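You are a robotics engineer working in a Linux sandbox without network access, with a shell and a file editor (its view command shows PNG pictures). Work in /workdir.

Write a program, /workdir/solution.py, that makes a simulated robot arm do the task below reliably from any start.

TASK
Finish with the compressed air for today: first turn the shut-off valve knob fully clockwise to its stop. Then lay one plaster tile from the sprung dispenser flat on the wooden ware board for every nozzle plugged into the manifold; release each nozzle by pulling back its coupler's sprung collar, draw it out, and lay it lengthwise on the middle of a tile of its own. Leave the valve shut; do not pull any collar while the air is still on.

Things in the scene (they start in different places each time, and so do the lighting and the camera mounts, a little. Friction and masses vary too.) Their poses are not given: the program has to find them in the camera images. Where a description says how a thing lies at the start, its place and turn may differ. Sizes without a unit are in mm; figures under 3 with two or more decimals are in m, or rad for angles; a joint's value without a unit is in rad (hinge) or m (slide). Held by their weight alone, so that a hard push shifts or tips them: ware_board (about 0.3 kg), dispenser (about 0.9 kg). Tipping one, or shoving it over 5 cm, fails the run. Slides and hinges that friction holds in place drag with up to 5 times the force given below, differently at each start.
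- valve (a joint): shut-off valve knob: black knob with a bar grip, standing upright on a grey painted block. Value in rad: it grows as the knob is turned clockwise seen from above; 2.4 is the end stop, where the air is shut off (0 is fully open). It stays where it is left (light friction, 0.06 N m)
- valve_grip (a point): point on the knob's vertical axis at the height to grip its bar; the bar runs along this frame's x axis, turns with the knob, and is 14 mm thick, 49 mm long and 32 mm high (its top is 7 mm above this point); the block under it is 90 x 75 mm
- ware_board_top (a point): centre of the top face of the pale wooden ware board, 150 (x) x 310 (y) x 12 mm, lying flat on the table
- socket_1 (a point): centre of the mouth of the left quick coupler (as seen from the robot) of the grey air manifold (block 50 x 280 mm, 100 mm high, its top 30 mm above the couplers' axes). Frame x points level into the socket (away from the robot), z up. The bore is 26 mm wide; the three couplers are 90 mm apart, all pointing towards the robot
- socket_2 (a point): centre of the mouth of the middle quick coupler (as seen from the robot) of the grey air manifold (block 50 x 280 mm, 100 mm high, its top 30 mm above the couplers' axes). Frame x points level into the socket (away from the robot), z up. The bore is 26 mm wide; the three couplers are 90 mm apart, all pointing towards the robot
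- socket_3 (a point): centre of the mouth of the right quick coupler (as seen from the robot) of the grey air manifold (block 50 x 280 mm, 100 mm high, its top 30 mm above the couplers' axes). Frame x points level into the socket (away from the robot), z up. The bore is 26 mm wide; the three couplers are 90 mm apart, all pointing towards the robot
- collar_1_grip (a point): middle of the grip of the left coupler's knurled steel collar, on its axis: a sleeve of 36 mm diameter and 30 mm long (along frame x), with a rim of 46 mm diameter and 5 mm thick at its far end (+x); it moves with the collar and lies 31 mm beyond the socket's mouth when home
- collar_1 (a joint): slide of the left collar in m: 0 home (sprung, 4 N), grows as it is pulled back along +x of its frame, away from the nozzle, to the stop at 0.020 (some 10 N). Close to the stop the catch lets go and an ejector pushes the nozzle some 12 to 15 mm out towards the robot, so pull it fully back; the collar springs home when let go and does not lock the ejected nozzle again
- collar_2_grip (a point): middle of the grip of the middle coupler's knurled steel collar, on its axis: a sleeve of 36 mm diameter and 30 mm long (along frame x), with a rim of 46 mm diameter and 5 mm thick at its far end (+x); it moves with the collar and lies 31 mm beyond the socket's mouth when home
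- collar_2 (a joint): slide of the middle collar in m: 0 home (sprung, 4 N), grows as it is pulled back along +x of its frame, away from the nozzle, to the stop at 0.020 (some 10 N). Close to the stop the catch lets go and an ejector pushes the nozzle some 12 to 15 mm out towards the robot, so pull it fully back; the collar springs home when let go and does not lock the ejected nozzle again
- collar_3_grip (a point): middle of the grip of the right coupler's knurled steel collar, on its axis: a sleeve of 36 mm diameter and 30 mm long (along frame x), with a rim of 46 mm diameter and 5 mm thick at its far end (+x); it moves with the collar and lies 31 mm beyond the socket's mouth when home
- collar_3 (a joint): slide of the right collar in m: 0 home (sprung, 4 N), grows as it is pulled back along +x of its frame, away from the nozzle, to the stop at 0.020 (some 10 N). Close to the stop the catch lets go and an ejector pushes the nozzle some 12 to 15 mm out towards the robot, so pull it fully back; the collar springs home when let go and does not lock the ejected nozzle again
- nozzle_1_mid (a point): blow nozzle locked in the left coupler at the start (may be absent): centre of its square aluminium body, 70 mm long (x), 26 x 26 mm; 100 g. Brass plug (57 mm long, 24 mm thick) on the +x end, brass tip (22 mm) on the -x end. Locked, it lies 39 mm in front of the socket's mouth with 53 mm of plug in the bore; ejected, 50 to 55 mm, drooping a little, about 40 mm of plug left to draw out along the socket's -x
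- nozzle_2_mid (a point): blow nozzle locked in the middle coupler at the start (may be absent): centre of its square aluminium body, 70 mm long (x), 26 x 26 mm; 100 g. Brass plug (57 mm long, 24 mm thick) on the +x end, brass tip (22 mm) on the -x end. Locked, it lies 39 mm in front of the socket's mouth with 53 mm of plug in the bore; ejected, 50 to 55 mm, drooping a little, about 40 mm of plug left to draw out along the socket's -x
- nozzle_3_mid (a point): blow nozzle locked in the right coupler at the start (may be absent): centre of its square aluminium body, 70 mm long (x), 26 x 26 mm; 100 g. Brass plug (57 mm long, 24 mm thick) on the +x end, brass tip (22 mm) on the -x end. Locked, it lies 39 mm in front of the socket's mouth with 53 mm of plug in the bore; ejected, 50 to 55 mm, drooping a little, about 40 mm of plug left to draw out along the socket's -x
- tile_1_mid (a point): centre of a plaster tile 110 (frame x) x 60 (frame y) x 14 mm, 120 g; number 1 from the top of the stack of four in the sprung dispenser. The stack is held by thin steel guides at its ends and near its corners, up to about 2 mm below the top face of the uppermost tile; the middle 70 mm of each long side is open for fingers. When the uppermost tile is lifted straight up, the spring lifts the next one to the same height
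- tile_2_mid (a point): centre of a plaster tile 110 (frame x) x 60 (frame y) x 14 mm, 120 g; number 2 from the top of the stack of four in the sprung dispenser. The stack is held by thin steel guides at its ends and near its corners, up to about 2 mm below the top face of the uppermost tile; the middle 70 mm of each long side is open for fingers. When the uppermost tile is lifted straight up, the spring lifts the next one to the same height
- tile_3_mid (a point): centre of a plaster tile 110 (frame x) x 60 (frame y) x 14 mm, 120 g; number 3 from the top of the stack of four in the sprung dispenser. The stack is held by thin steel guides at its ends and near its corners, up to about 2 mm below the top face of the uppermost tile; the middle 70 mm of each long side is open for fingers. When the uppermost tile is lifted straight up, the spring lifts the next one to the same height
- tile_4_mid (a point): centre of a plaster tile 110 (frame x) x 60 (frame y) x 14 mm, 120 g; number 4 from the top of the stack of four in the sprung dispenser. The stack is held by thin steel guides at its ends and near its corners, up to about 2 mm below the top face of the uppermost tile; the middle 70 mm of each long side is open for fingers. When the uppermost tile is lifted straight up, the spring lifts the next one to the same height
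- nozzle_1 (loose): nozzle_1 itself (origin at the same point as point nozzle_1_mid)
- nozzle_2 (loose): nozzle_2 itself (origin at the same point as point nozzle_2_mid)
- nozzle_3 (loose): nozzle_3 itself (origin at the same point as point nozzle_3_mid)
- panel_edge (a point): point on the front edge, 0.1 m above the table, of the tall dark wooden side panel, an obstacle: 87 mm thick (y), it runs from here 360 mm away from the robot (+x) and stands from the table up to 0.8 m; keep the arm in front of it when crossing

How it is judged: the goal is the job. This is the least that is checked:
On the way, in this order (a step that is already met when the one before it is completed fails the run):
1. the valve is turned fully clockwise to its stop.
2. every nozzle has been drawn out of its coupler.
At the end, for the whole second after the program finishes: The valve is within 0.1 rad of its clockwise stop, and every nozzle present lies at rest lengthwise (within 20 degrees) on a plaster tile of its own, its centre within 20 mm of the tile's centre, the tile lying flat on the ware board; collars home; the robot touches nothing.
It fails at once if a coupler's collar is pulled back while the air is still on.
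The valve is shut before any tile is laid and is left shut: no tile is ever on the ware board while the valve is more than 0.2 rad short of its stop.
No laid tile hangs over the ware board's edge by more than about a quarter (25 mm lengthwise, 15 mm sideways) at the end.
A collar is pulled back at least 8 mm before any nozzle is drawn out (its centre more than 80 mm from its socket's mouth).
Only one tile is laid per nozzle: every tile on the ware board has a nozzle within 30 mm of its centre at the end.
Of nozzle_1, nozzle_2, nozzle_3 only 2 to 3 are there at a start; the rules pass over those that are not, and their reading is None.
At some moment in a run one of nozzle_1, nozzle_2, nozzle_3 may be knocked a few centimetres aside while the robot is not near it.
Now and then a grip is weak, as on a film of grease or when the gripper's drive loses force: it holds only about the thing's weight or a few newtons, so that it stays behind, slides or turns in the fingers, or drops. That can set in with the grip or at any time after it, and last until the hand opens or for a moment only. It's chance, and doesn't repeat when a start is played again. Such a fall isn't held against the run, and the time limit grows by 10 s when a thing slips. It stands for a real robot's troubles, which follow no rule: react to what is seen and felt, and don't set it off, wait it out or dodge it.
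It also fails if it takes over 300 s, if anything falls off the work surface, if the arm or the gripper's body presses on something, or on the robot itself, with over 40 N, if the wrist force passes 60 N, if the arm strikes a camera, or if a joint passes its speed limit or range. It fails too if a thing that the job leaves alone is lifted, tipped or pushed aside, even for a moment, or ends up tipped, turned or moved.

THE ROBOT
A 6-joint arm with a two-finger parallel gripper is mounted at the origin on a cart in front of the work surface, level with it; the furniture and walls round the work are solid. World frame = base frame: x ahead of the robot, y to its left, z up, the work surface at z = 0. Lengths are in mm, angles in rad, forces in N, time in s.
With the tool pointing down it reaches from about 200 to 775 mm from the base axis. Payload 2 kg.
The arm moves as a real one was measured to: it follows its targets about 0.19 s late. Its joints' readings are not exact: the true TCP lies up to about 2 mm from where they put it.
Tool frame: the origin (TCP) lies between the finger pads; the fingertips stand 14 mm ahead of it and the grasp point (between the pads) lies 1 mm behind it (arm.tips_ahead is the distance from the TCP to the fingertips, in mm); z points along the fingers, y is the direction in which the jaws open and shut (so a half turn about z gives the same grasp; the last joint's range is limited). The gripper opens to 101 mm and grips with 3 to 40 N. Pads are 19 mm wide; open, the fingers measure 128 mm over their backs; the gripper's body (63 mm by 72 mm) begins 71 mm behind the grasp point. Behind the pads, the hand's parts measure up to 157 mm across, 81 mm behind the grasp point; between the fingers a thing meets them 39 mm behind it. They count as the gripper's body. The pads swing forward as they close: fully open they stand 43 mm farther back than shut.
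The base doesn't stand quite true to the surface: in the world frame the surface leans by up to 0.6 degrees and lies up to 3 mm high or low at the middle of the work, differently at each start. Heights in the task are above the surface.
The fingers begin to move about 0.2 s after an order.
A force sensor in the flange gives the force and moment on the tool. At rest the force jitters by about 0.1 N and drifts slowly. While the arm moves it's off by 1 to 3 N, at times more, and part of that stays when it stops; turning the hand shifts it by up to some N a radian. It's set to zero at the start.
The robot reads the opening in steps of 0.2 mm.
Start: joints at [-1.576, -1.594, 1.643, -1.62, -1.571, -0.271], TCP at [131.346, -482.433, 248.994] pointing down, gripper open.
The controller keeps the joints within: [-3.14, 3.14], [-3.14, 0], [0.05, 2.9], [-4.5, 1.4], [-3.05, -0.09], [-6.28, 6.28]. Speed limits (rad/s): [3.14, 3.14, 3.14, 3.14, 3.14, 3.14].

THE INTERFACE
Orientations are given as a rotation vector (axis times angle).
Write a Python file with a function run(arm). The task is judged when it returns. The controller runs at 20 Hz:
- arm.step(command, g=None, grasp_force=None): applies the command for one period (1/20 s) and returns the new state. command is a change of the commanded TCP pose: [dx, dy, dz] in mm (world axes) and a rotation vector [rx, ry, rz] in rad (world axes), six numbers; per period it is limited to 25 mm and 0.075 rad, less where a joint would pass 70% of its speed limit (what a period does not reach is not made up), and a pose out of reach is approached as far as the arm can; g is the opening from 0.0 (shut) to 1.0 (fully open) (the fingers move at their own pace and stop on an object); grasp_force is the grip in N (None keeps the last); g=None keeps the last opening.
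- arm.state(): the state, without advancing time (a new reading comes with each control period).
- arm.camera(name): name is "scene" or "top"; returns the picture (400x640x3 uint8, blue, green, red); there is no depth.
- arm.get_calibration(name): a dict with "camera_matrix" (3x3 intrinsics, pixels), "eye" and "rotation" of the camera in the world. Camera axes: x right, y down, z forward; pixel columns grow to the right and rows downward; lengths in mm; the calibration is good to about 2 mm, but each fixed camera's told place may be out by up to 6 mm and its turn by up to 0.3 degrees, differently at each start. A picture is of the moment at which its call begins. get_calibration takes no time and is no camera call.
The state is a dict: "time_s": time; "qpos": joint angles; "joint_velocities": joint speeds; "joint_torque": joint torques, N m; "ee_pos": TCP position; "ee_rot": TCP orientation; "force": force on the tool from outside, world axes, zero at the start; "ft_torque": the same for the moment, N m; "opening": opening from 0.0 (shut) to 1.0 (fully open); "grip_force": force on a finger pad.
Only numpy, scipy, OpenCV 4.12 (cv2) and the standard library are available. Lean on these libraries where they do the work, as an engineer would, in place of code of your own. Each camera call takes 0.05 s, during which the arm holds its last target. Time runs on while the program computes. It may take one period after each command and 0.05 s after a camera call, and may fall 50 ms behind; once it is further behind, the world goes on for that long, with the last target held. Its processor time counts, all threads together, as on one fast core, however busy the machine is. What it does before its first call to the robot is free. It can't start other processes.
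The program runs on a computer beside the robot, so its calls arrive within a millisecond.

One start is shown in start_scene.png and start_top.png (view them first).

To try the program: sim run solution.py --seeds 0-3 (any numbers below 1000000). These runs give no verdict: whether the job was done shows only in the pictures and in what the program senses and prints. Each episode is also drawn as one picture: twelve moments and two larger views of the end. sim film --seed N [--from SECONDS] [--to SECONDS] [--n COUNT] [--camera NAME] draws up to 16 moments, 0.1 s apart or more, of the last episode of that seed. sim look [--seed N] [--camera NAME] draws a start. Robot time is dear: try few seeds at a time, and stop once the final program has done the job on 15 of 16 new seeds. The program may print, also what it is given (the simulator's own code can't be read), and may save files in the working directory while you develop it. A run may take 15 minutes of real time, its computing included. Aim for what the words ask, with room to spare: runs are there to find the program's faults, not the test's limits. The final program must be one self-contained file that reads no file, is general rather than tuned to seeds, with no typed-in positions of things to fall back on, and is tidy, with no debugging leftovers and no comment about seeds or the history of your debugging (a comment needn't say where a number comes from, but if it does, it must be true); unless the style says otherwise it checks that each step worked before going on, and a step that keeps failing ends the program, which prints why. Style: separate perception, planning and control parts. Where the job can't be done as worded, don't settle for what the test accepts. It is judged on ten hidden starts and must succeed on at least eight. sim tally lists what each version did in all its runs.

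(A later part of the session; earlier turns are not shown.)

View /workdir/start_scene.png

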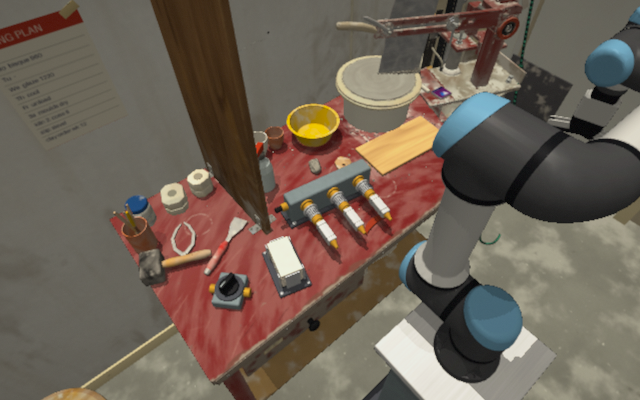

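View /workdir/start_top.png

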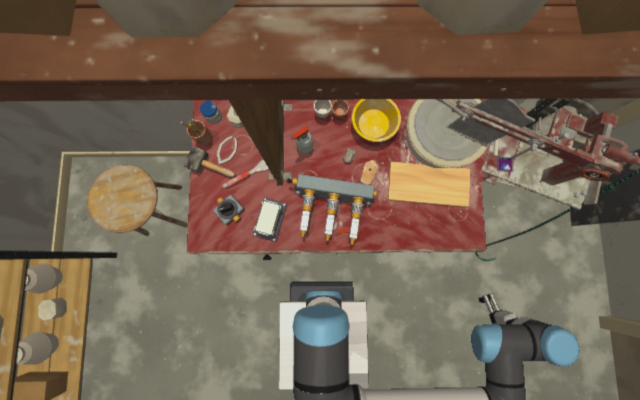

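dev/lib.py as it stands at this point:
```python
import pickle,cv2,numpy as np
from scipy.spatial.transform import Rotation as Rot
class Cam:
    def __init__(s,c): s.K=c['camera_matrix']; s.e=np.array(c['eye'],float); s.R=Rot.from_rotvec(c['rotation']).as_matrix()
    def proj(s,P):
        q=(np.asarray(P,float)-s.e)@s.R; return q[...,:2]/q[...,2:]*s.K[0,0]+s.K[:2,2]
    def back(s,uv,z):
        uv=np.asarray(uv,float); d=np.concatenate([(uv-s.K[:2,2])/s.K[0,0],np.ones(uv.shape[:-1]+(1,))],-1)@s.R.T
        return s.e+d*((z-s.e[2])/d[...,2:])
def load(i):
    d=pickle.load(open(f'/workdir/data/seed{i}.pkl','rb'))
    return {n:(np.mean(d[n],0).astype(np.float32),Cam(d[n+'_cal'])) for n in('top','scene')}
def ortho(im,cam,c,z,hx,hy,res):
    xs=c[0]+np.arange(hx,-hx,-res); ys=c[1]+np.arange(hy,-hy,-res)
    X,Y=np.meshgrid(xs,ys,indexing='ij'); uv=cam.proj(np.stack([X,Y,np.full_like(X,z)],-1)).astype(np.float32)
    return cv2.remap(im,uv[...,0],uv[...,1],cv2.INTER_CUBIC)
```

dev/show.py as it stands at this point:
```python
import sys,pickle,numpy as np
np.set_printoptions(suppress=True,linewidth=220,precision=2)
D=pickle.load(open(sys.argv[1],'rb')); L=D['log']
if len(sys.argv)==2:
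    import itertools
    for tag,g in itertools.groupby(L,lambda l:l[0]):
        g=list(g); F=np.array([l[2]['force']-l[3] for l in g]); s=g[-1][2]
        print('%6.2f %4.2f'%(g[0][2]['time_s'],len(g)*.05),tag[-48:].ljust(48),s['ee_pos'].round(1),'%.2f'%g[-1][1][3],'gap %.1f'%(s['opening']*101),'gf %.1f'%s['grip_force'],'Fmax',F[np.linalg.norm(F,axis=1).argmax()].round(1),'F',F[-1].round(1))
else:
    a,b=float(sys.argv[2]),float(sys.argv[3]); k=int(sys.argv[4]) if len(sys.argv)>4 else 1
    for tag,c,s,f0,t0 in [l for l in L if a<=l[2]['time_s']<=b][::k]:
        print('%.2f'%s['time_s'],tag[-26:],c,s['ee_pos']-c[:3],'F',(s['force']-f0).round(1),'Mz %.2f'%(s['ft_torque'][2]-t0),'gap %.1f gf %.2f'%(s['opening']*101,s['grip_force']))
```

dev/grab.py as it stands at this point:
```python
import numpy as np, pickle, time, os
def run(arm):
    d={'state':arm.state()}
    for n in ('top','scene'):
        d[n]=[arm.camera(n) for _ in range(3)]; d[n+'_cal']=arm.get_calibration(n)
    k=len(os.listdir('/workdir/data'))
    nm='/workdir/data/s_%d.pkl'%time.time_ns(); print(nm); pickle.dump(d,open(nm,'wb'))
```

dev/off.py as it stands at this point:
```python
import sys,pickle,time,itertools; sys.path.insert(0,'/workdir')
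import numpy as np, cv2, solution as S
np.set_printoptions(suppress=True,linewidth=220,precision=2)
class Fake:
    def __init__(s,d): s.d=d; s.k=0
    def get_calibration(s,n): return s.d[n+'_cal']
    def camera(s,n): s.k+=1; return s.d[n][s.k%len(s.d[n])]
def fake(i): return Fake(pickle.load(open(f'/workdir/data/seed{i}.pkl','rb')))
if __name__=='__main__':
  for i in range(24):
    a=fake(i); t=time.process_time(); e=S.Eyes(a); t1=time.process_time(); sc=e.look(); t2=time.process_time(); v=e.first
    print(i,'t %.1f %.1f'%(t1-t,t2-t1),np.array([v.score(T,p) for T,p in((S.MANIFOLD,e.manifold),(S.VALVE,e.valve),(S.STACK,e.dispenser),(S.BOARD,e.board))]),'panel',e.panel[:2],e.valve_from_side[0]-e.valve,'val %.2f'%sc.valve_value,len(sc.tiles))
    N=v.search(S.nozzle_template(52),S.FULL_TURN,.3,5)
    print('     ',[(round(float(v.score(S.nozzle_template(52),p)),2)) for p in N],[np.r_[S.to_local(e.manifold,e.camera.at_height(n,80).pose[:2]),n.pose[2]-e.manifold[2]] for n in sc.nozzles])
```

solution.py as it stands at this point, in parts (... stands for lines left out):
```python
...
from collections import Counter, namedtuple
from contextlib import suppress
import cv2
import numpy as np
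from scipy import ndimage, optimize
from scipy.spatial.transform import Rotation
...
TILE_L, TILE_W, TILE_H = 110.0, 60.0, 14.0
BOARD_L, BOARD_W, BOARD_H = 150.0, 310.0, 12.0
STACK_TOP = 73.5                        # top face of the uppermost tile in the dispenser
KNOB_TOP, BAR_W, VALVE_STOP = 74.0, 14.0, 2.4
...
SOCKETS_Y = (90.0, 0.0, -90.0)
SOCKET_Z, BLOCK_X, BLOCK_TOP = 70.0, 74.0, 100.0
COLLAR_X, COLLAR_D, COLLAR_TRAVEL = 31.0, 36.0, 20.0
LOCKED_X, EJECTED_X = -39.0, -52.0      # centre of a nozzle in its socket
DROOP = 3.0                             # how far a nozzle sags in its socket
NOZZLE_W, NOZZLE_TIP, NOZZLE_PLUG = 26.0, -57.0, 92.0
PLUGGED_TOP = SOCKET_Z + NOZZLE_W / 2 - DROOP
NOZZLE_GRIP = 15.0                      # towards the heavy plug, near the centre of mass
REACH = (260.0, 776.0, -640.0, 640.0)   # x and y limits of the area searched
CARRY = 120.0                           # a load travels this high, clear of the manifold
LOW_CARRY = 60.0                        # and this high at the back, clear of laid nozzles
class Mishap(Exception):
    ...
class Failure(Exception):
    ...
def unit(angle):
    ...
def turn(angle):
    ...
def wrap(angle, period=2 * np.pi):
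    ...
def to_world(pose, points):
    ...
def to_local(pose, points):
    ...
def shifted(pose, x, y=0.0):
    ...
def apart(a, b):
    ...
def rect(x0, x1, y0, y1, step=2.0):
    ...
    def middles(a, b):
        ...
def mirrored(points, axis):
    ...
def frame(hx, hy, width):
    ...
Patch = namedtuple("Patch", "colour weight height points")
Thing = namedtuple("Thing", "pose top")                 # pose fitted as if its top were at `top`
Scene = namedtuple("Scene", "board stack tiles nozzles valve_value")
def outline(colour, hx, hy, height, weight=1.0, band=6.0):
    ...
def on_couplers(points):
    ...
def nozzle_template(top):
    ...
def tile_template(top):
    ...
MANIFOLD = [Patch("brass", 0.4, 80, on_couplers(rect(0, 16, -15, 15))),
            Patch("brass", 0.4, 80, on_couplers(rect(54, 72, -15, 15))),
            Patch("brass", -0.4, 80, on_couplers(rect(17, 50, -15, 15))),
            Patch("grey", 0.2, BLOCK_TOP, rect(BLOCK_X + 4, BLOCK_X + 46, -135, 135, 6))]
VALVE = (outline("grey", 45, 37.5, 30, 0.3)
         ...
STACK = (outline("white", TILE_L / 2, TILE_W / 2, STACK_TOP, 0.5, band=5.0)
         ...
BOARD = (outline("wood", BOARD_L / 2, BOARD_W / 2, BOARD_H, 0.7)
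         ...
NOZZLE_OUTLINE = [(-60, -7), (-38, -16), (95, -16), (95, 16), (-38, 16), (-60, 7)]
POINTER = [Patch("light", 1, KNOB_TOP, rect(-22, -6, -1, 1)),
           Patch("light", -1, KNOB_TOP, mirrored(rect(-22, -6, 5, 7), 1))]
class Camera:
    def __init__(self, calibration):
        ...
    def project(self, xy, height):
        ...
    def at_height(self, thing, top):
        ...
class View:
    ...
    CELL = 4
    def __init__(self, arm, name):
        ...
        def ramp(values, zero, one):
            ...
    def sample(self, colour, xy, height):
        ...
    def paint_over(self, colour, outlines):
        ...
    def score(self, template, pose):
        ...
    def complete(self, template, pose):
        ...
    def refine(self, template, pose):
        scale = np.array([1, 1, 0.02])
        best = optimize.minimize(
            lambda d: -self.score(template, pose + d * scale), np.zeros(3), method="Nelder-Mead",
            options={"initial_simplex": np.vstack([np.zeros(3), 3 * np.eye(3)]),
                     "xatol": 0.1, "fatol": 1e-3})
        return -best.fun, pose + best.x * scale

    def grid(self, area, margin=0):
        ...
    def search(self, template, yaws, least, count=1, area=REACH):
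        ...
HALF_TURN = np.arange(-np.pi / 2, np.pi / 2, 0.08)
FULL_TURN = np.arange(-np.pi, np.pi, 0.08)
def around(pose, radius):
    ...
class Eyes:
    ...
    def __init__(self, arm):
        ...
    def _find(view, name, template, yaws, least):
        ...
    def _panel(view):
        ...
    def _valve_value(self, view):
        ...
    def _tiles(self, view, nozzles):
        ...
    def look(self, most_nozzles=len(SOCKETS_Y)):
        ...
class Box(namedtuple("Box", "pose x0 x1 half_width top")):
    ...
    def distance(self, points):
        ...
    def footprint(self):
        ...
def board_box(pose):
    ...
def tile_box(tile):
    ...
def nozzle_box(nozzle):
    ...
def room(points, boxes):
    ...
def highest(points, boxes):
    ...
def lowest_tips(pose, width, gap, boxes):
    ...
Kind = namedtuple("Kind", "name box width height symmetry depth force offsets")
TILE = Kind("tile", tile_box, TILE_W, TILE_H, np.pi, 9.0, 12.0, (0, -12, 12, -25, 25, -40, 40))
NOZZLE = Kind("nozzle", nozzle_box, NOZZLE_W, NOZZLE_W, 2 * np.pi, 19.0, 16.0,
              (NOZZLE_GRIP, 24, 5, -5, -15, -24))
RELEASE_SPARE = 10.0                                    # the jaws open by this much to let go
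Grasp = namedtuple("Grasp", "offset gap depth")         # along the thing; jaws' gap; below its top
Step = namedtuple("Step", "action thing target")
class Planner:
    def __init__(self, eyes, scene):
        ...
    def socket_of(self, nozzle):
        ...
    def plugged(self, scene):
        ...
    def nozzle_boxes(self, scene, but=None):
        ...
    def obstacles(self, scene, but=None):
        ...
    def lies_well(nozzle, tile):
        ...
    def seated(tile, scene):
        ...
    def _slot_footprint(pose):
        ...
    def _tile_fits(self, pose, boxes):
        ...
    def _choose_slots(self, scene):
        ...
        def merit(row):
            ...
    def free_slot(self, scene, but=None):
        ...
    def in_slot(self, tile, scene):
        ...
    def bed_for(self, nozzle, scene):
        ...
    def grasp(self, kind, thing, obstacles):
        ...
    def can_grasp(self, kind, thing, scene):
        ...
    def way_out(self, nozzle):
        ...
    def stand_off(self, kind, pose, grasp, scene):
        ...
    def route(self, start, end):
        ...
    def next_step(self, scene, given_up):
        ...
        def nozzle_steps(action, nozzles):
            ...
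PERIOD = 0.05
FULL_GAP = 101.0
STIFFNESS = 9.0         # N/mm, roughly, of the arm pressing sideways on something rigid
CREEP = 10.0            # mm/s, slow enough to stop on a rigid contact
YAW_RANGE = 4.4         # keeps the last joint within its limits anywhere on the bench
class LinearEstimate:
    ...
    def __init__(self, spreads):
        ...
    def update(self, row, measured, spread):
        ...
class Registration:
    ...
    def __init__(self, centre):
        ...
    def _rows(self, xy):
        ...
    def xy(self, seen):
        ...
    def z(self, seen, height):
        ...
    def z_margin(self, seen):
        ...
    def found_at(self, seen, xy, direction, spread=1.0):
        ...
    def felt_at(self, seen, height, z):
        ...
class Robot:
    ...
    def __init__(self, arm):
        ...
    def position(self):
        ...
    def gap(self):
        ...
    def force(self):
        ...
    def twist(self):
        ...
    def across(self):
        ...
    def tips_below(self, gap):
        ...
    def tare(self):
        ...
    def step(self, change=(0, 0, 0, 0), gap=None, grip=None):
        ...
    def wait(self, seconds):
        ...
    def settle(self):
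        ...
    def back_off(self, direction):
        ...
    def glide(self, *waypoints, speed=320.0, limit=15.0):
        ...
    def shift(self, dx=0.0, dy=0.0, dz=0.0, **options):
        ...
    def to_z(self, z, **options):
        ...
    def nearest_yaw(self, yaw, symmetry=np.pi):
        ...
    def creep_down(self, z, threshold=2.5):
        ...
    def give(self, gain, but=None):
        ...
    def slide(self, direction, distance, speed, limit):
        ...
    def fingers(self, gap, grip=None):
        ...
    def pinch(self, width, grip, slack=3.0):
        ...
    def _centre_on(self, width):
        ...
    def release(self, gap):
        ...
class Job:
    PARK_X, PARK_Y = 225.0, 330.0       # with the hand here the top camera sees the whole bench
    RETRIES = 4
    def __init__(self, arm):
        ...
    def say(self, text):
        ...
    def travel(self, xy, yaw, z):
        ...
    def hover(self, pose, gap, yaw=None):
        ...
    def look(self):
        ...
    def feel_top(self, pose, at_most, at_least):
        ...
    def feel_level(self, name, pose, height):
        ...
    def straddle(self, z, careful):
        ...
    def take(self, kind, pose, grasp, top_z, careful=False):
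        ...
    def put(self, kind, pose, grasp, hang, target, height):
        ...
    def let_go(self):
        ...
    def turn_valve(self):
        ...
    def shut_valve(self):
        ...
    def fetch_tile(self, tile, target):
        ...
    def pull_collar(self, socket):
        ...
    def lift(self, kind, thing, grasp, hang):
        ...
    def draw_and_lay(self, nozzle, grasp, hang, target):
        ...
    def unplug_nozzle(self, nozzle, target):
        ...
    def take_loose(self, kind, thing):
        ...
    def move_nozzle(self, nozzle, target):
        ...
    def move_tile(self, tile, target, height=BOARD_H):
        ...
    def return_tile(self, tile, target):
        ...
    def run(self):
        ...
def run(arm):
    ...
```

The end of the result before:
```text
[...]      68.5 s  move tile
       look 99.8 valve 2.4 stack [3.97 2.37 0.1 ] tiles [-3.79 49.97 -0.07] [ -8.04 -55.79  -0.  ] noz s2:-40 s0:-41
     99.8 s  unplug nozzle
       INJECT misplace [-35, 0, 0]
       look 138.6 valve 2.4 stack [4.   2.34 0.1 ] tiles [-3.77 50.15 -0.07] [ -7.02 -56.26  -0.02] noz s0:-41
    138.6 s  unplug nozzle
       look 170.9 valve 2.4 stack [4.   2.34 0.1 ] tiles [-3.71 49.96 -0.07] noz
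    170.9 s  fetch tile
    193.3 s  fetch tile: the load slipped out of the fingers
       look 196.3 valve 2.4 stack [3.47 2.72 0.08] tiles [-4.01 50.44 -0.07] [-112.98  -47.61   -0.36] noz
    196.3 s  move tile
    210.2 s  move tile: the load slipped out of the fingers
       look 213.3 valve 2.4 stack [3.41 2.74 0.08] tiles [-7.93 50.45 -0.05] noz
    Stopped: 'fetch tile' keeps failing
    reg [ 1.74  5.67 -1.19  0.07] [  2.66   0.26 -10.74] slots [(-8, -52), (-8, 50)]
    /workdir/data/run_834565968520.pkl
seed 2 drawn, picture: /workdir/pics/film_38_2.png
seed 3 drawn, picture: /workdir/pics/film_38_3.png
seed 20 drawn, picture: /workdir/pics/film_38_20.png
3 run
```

```bash
cd /workdir/dev; cat > pics.py <<'E'
from off import *
from lib import ortho,Cam
D=pickle.load(open(sys.argv[1],'rb')); ts=[float(t) for t in sys.argv[2:]]
class One:
    def __init__(s,im): s.im=im
    def get_calibration(s,n): return D['cal'][n]
    def camera(s,n): return s.im
rows=[]; cam=Cam(D['cal']['top'])
for t in ts:
    n,tt,im=min([p for p in D['pics'] if p[0]=='top'],key=lambda p:abs(p[1]-t)); v=S.View(One(im),'top')
    o=lambda m:ortho(m,cam,(520,-100),40,190,520,1.05)
    f=np.dstack([v.maps['white'],v.maps['pale'],v.maps['brass']]).astype(np.float32)
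    rows.append(np.hstack([o(im),np.uint8(np.clip(o(f),0,1)*255)]))
cv2.imwrite('/tmp/a.png',np.vstack(rows))
E
python3 pics.py ../data/run_834565968520.pkl 0 17.7 68.5 138.6 170.9
```

View /tmp/a.png

```bash
cd /workdir; python3 dev/show.py data/run_834565968520.pkl | awk '{l=$0; gsub(/[][]/," "); for(i=1;i<=NF;i++) if($i=="Fmax"){m=sqrt($(i+1)^2+$(i+2)^2+$(i+3)^2); if(m>17) print l}}'
```

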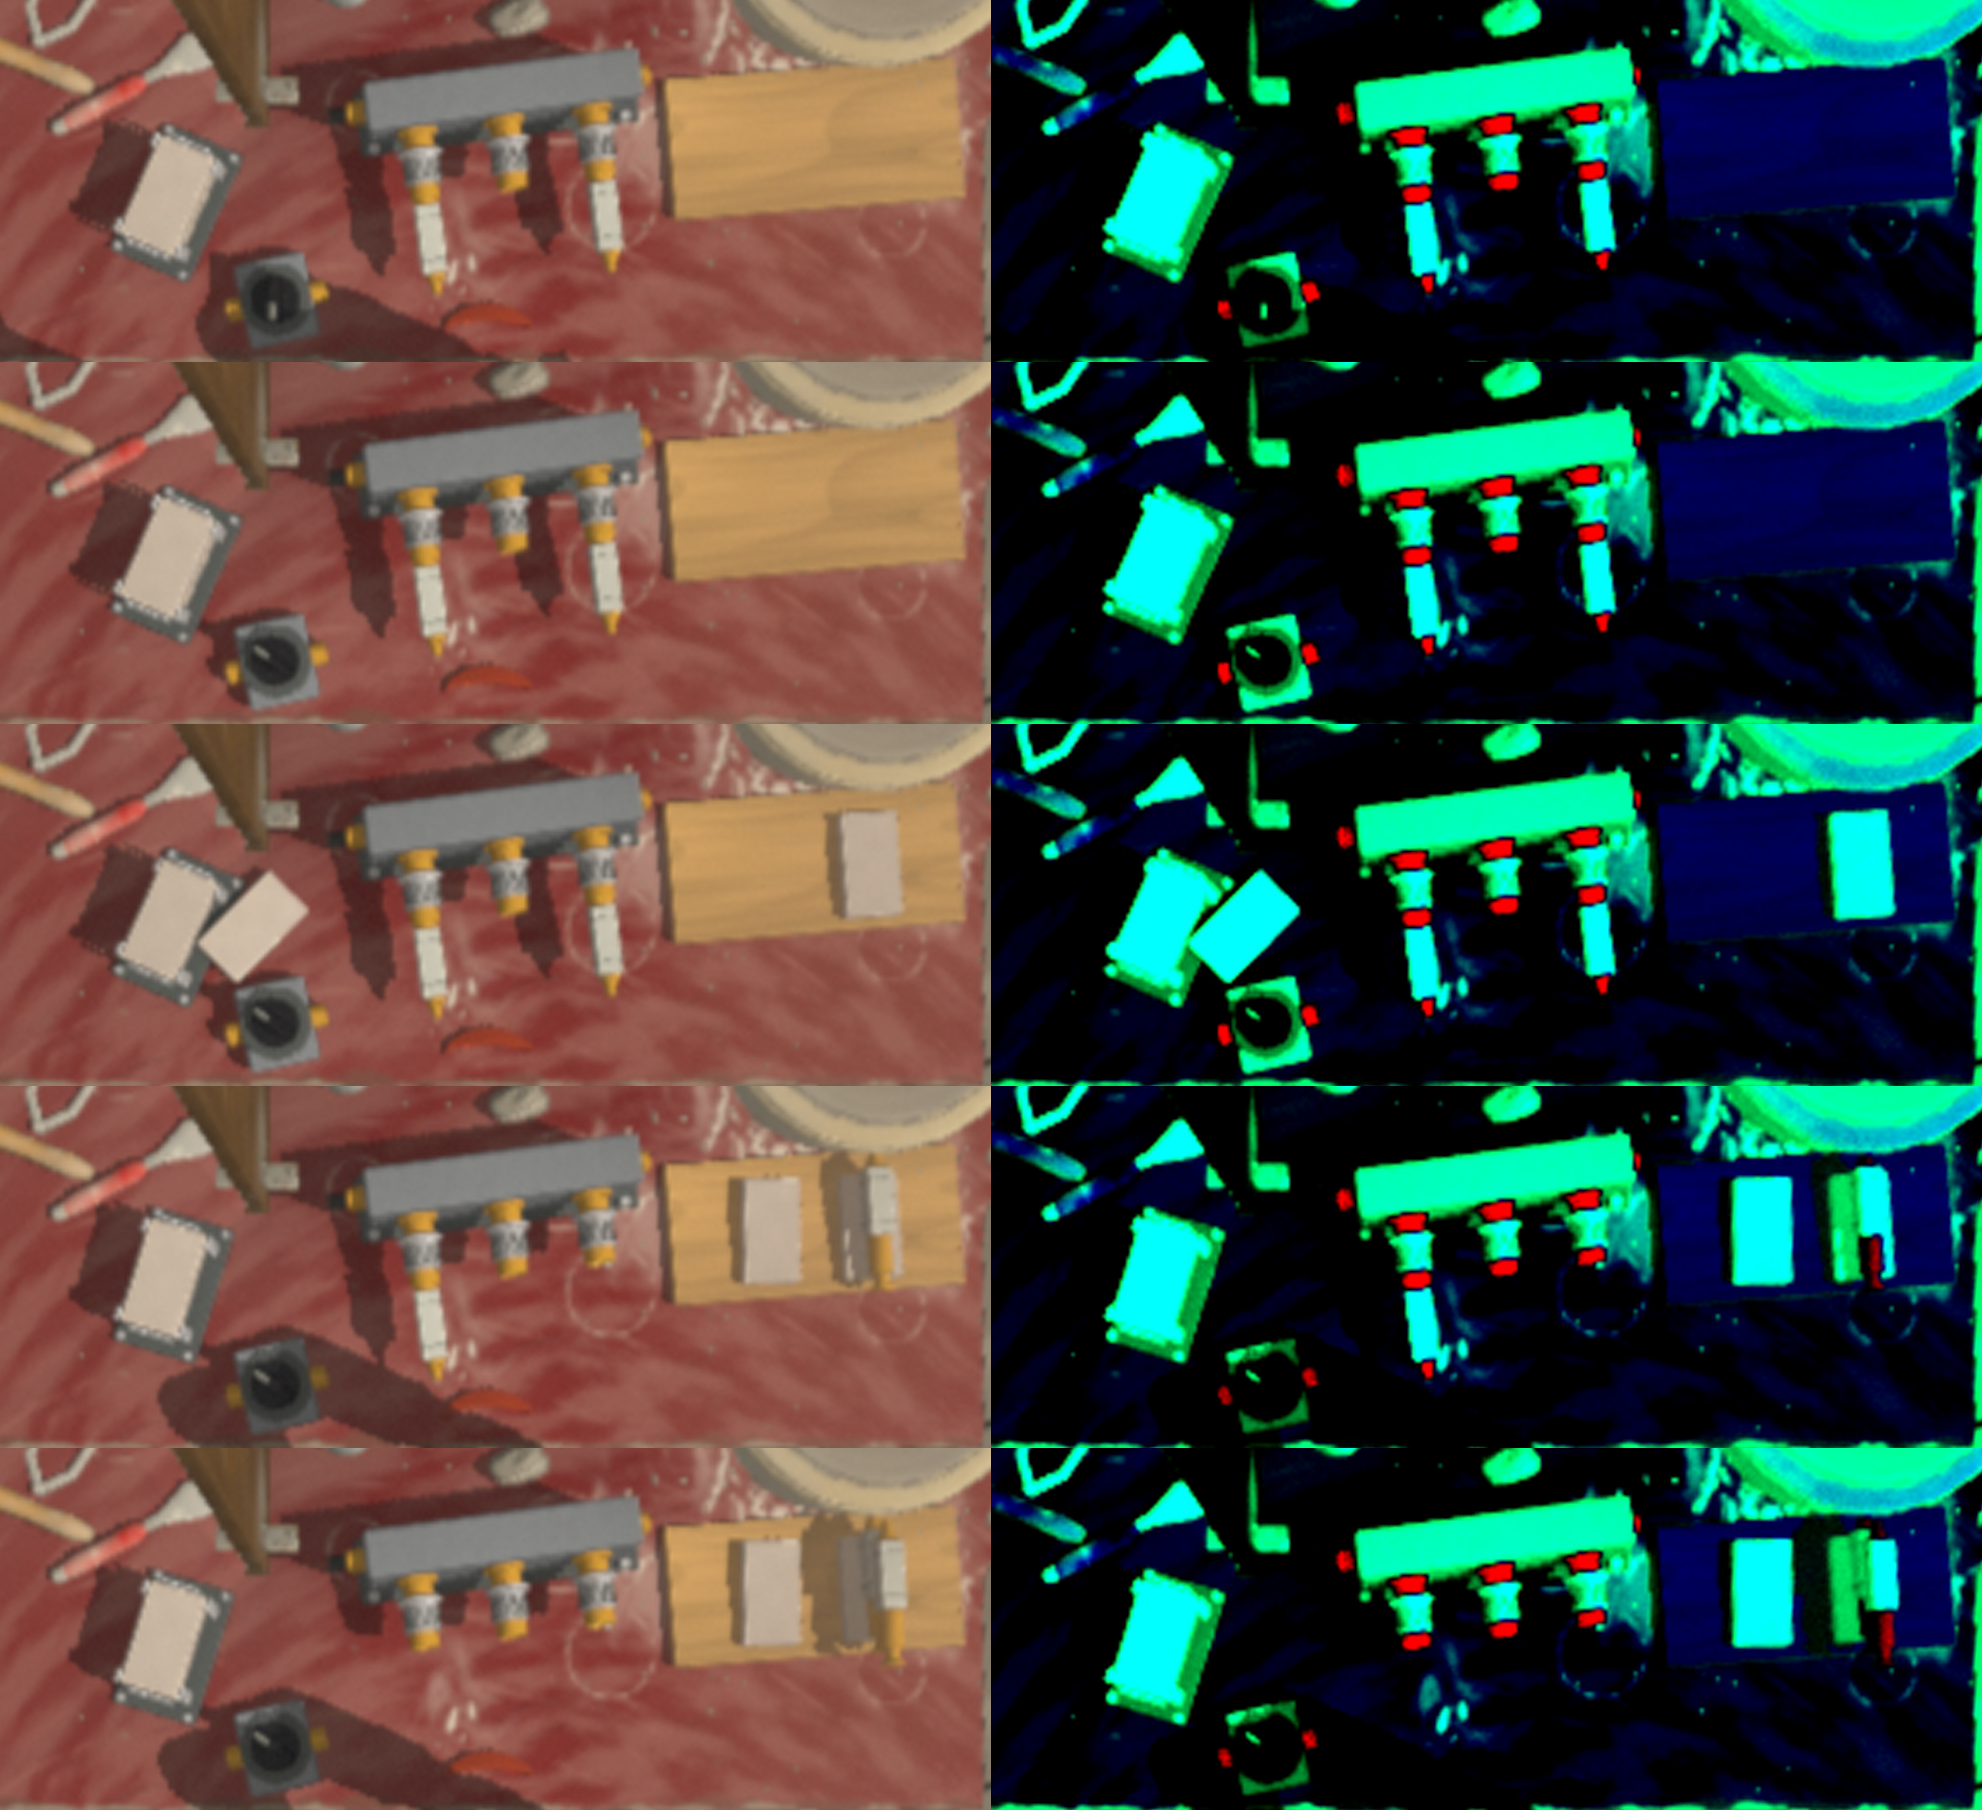

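```text
 25.30 0.05 fetch_tile/take/pinch                            [506.9 238.7  67.8] -3.75 gap 70.7 gf 11.5 Fmax [ 2.5  8.5 16.7] F [ 2.5  8.5 16.7]
 25.35 0.40 fetch_tile/take/pinch/wait                       [507.3 239.1  68.5] -3.75 gap 69.6 gf 11.2 Fmax [ 2.4  8.6 15.7] F [ 2.8  8.3 15.2]
 25.75 0.35 let_go/release/fingers                           [505.4 237.5  66.3] -3.75 gap 79.6 gf 0.0 Fmax [ 4.1  9.  22.6] F [ 1.7 -0.  -6.7]
 32.18 0.05 fetch_tile/take/pinch                            [506.8 238.5  67.8] -3.76 gap 71.4 gf 11.7 Fmax [ 2.3  8.7 14.9] F [ 2.3  8.7 14.9]
 32.63 0.35 let_go/release/fingers                           [505.3 237.4  66.3] -3.76 gap 80.1 gf 0.0 Fmax [ 4.1 10.4 20.3] F [ 2.1  1.1 -8.6]
 39.17 0.05 fetch_tile/take/pinch                            [506.3 238.4  67.8] -3.77 gap 71.2 gf 12.0 Fmax [ 2.4  8.7 14.9] F [ 2.4  8.7 14.9]
 39.62 0.35 let_go/release/fingers                           [504.8 237.3  66.3] -3.77 gap 80.1 gf 0.0 Fmax [ 4.4 10.1 20. ] F [ 2.6  1.2 -8.9]
115.12 2.50 unplug_nozzle/pull_collar/slide                  [ 571.6 -192.1   74.9] -3.01 gap 33.6 gf 32.5 Fmax [-23.2  -0.4   8.9] F [-23.2  -0.4   8.9]
117.62 0.40 unplug_nozzle/pull_collar/wait                   [ 570.6 -192.3   75. ] -3.01 gap 33.6 gf 31.4 Fmax [-19.7  -0.8   6.4] F [-9.2 -1.8 -0.4]
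129.03 1.65 unplug_nozzle/draw_and_lay/put/glide             [ 574.8 -492.3   84. ] 0.07 gap 25.4 gf 20.2 Fmax [-30.6  -3.2   2.6] F [-30.6  -3.2   2.6]
130.68 0.05 unplug_nozzle/draw_and_lay/put/glide/back_off    [ 576.1 -493.2   83. ] 0.07 gap 25.4 gf 20.4 Fmax [-44.4  -4.8   4.5] F [-44.4  -4.8   4.5]
150.03 2.40 unplug_nozzle/pull_collar/slide                  [548.4 -13.7  72.9] 0.13 gap 33.6 gf 32.8 Fmax [-21.8  -1.8   9.7] F [-21.8  -1.8   9.7]
152.43 0.40 unplug_nozzle/pull_collar/wait                   [547.3 -13.9  73. ] 0.13 gap 33.6 gf 31.8 Fmax [-18.4  -1.6   6.8] F [-9.  -1.4  0.2]
187.93 0.10 fetch_tile/put/glide/back_off                    [ 509.  -490.4   84.3] 3.21 gap 59.8 gf 13.5 Fmax [-7.   1.8 23. ] F [ 0.2  1.2 11.4]
210.22 0.35 let_go/release/fingers                           [ 567.  -490.    56.3] 3.21 gap 65.8 gf 1.5 Fmax [ 0.3  0.1 46.3] F [-0.2  1.   2.7]
```

```bash
cd /workdir; sim run dev/grab.py --seeds 24-63 > /tmp/o.txt; python3 - <<'E'
import re,os
t=open('/tmp/o.txt').read()
for s,f in re.findall(r'seed (\d+):.*?(/workdir/data/s_\d+.pkl)',t,re.S):
    os.rename(f,'/workdir/data/seed%s.pkl'%s)
import pickle,cv2,numpy as np
T=[]
for i in range(24,64):
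    d=pickle.load(open(f'/workdir/data/seed{i}.pkl','rb'))
    a=cv2.resize(d['top'][0][115:270,175:505],None,fx=1.2,fy=1.2,interpolation=cv2.INTER_CUBIC);cv2.putText(a,str(i),(5,20),0,.7,(0,255,0),2);T.append(a)
cv2.imwrite('/tmp/T.png',np.vstack([np.hstack(T[i:i+5]) for i in range(0,40,5)]))
E
cd dev; python3 - <<'E'
from off import *
from scipy import optimize
R=[]
for i in range(0,24):
    a=fake(i); e=S.Eyes(a); v=e.first
    def f(q):
        T=S.outline('grey',q[3],q[4],4,1,4.0); return -v.score(T,e.dispenser+q[:3]*[1,1,.02])
    r=optimize.minimize(f,[0,0,0,68,43],method='Nelder-Mead',options=dict(initial_simplex=np.array([0,0,0,68,43])+np.vstack([np.zeros(5),2*np.eye(5)])))
    R.append(np.r_[r.x,-r.fun]); print(i,e.dispenser,R[-1])
print(np.median(R,0))
D=pickle.load(open('../data/run_834565968520.pkl','rb'))
im=[p for p in D['pics'] if p[1]>138][0][2].astype(float)+4; cam=S.Camera(D['cal']['top']); u,w=cam.project(np.array([540.,-485]),45).astype(int)
print(np.log(im[...,1]/im[...,0])[w-8:w+14,u-8:u+8])
E
```

View /tmp/T.png

```text
0 [461.92 180.93  -0.05] [-3.66  0.92 -0.81 69.5  46.84  0.51]
1 [438.14 167.61   0.13] [-2.48  0.58  0.3  70.13 46.5   0.55]
2 [448.63 251.62  -0.06] [ 1.22  1.86  1.43 67.5  48.06  0.47]
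3 [435.83  98.48  -0.4 ] [ 0.57  0.15  0.43 75.41 46.41  0.66]
4 [442.64 125.74   0.03] [ 0.78  0.3  -0.91 75.24 46.47  0.67]
5 [435.6  356.59  -0.1 ] [ 1.68  4.21  0.01 74.82 49.5   0.6 ]
6 [459.37 393.9    0.47] [-7.87 -1.73  0.32 68.5  47.2   0.5 ]
7 [470.82 119.75  -0.29] [-3.12  1.9   0.13 69.5  46.5   0.53]
8 [447.32 376.18  -0.1 ] [ 2.96  3.86  0.46 75.18 49.68  0.61]
9 [484.79 420.73  -0.37] [-7.02  3.92  0.17 66.5  46.79  0.35]
10 [470.01 285.19   0.4 ] [-3.77 -0.39 -1.13 75.9  46.73  0.64]
11 [483.9 259.   -0.2] [-2.54  1.2   0.19 67.5  47.25  0.47]
12 [470.95 234.1   -0.11] [ 1.48  0.99 -1.3  68.5  47.32  0.49]
13 [508.6   79.77  -0.03] [ 0.58  0.91  0.33 75.39 45.85  0.66]
14 [474.47 259.33   0.64] [-2.04 -1.79 -0.58 76.5  46.1   0.64]
15 [433.1  417.21   0.48] [-7.94 -1.16  0.58 68.5  47.81  0.49]
16 [438.8  204.09   0.57] [-0.75 -0.43  0.28 68.9  46.31  0.54]
17 [437.65 327.05  -0.31] [-4.95  4.89 -0.01 68.56 48.45  0.48]
18 [447.65 399.77   0.48] [ 3.32  3.76 -0.94 69.5  47.67  0.45]
19 [455.31 370.08  -0.13] [-6.72  5.78  0.2  66.5  50.06  0.45]
20 [506.24 238.23  -0.37] [ 2.81  0.25 -2.48 68.5  48.2   0.47]
21 [449.72 400.54   0.02] [-0.77 -8.02  0.21 75.89 37.68  0.44]
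22 [454.63 331.17  -0.13] [-0.87  2.89 -0.59 75.27 48.65  0.6 ]
23 [449.11  58.19   0.06] [ 0.24 -0.5   0.03 75.87 46.31  0.64]
[-0.82  0.91  0.15 69.5  47.02  0.52]
[[0.32 0.27 0.15 0.14 0.13 0.12 0.14 0.12 0.13 0.11 0.11 0.11 0.11 0.11 0.11 0.1 ]
 [0.32 0.27 0.15 0.12 0.12 0.14 0.14 0.13 0.12 0.11 0.11 0.1  0.11 0.11 0.12 0.11]
 [0.33 0.27 0.17 0.13 0.13 0.13 0.13 0.12 0.13 0.13 0.11 0.11 0.1  0.1  0.1  0.1 ]
 [0.31 0.29 0.19 0.13 0.13 0.13 0.13 0.12 0.13 0.12 0.12 0.11 0.11 0.11 0.11 0.11]
 [0.29 0.28 0.2  0.12 0.13 0.13 0.14 0.13 0.13 0.13 0.12 0.12 0.11 0.12 0.14 0.14]
 [0.3  0.29 0.19 0.13 0.13 0.12 0.13 0.13 0.11 0.14 0.21 0.19 0.22 0.27 0.38 0.38]
 [0.3  0.29 0.22 0.14 0.12 0.14 0.13 0.13 0.13 0.16 0.32 0.4  0.48 0.57 0.66 0.61]
 [0.32 0.29 0.24 0.13 0.12 0.12 0.13 0.12 0.12 0.16 0.33 0.46 0.53 0.64 0.71 0.67]
 [0.33 0.31 0.27 0.14 0.13 0.11 0.14 0.14 0.14 0.16 0.31 0.45 0.52 0.64 0.71 0.7 ]
 [0.35 0.33 0.27 0.14 0.13 0.12 0.13 0.13 0.14 0.16 0.28 0.45 0.52 0.63 0.69 0.73]
 [0.34 0.31 0.27 0.16 0.14 0.13 0.13 0.13 0.13 0.15 0.27 0.44 0.52 0.62 0.68 0.73]
 [0.35 0.32 0.27 0.21 0.13 0.12 0.12 0.13 0.13 0.15 0.24 0.43 0.52 0.59 0.71 0.75]
 [0.35 0.34 0.31 0.2  0.13 0.12 0.13 0.13 0.13 0.12 0.19 0.41 0.51 0.6  0.7  0.72]
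 [0.4  0.35 0.3  0.2  0.13 0.13 0.12 0.13 0.13 0.14 0.18 0.39 0.51 0.63 0.69 0.71]
 [0.42 0.33 0.32 0.23 0.13 0.13 0.12 0.13 0.12 0.13 0.16 0.37 0.52 0.57 0.71 0.72]
 [0.41 0.33 0.31 0.27 0.13 0.12 0.13 0.13 0.13 0.13 0.16 0.33 0.48 0.58 0.63 0.67]
 [0.4  0.34 0.32 0.26 0.13 0.12 0.12 0.13 0.13 0.13 0.16 0.22 0.34 0.54 0.62 0.67]
 [0.4  0.35 0.32 0.29 0.17 0.14 0.14 0.16 0.18 0.23 0.25 0.26 0.35 0.45 0.61 0.7 ]
 [0.41 0.4  0.38 0.32 0.27 0.23 0.25 0.26 0.27 0.33 0.37 0.38 0.42 0.47 0.61 0.71]
 [0.43 0.42 0.41 0.4  0.39 0.34 0.35 0.38 0.35 0.4  0.43 0.43 0.43 0.48 0.6  0.66]
 [0.42 0.43 0.4  0.41 0.41 0.4  0.4  0.42 0.39 0.36 0.36 0.37 0.39 0.43 0.42 0.48]
 [0.36 0.34 0.33 0.33 0.3  0.31 0.28 0.27 0.28 0.21 0.22 0.21 0.21 0.23 0.23 0.23]]
```

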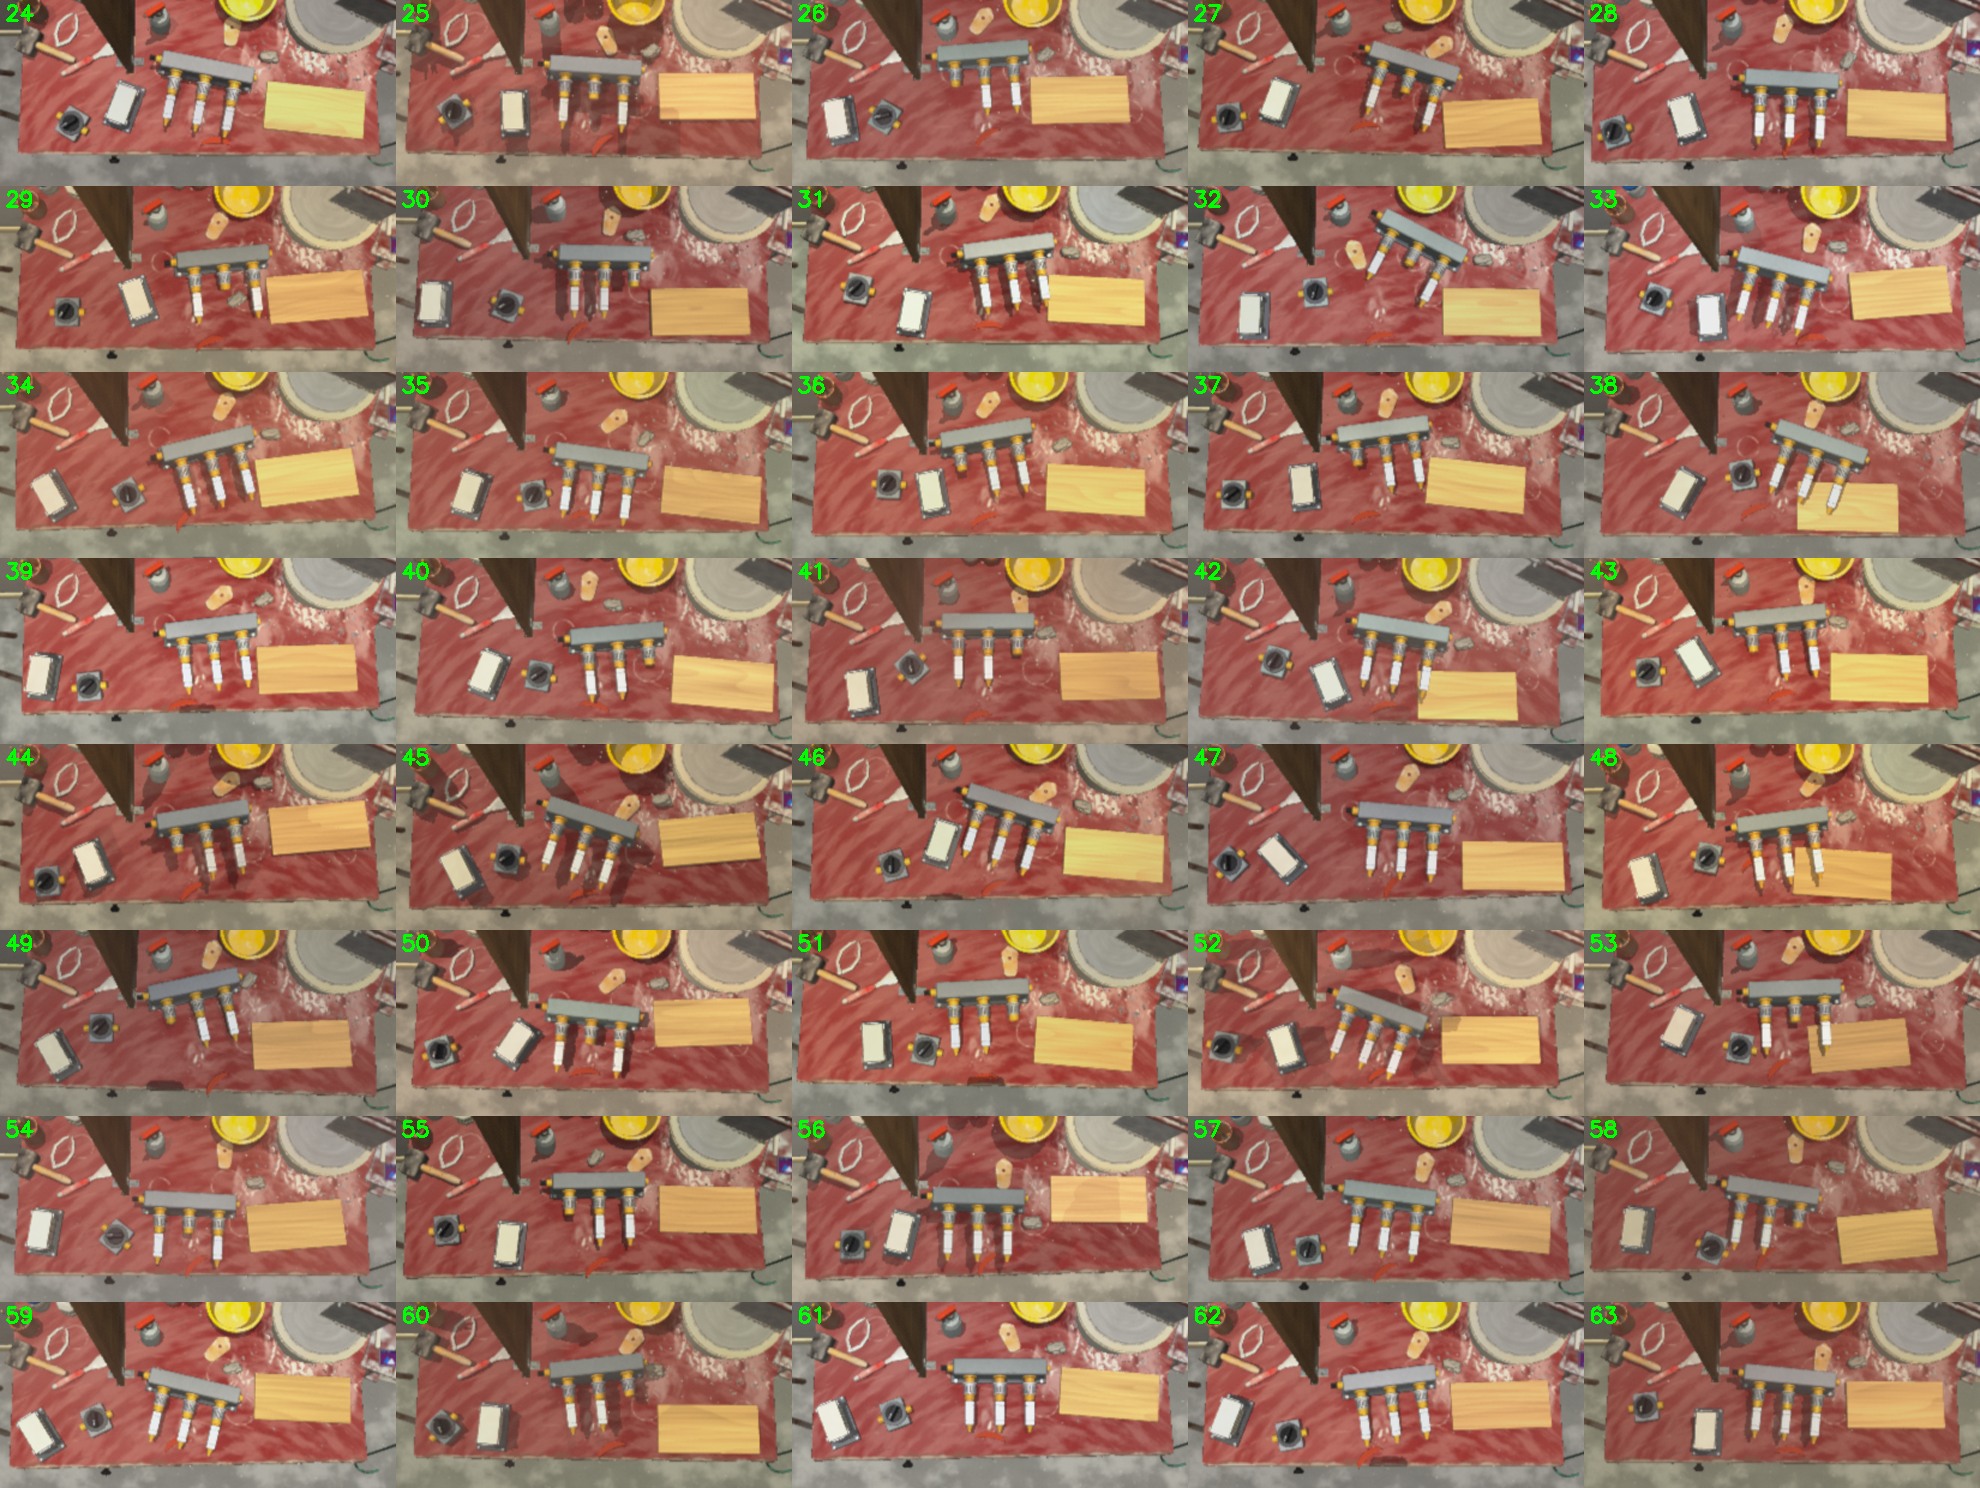

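```bash
cd /workdir/dev; cat > t1.py <<'E'
from off import *
from scipy import ndimage
def facemap(v,im,p,h=73.5):
    P=S.to_world(p,S.rect(-40,40,-20,20,4)); uv=v.camera.project(P,h).round().astype(int); c=np.median(im[uv[:,1],uv[:,0]],0)
    d=np.abs(im/c-1).max(-1); v.maps['face']=np.clip((.22-d)/.18,0,1).astype(np.float32)
base=S.outline('grey',76,47,4,.5,5.)
top=S.outline('grey',59,34,72,.2,5.)
fill=[S.Patch('white',.4,73.5,S.rect(-52,52,-27,27,4))]
face=S.outline('face',55,30,73.5,.5,5.)
Ts=dict(old=S.STACK,base=base+fill,basetop=base+top+fill,face=face+fill,both=base+face+fill)
R={k:[] for k in Ts}
for i in range(64):
    a=fake(i); vs=[S.View(a,n) for n in('top','scene')]; P={}
    p0=vs[0].search(Ts['base'],S.HALF_TURN,.3)[0]; p1=vs[1].search(Ts['base'],p0[2:],.3,area=S.around(p0,32))[0]
    for v,n,p in zip(vs,('top','scene'),(p0,p1)): facemap(v,np.mean(a.d[n],0),p)
    for k,T in Ts.items(): P[k]=[v.refine(T,p) for v,p in zip(vs,(p0,p1))]
    ref=P['both'][1][1][2]
    for k in Ts: R[k].append(np.r_[P[k][0][1][2]-ref,S.to_local(P['both'][0][1],P[k][0][1][:2]),P[k][0][0]])
for k in R: r=np.array(R[k])*[100,1,1,1]; print(k,'mean',r.mean(0),'sd',r.std(0),'max',np.abs(r).max(0),np.abs(r).argmax(0),'min score',r[:,3].min())
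E
python3 t1.py
```

```text
old mean [ 0.5   0.66 -0.31  0.71] sd [1.37 3.41 0.44 0.02] max [4.26 6.81 1.07 0.74] [20  2  6 38] min score 0.6311558485031128
base mean [ 0.31 -0.01  0.75  0.73] sd [0.67 0.37 0.51 0.03] max [2.24 1.02 2.02 0.77] [15 18  5  1] min score 0.6633663177490234
basetop mean [0.26 0.11 0.69 0.77] sd [0.65 0.4  0.34 0.03] max [2.05 1.01 1.52 0.83] [15 18  5 10] min score 0.6944805979728699
face mean [ 0.06  0.06 -0.79  0.71] sd [0.89 0.57 0.47 0.02] max [3.08 2.16 2.28 0.75] [23  2 20 21] min score 0.6668456196784973
both mean [0.2  0.   0.   1.03] sd [0.68 0.   0.   0.04] max [2.19 0.   0.   1.1 ] [15  0  0  1] min score 0.9318627119064331
```

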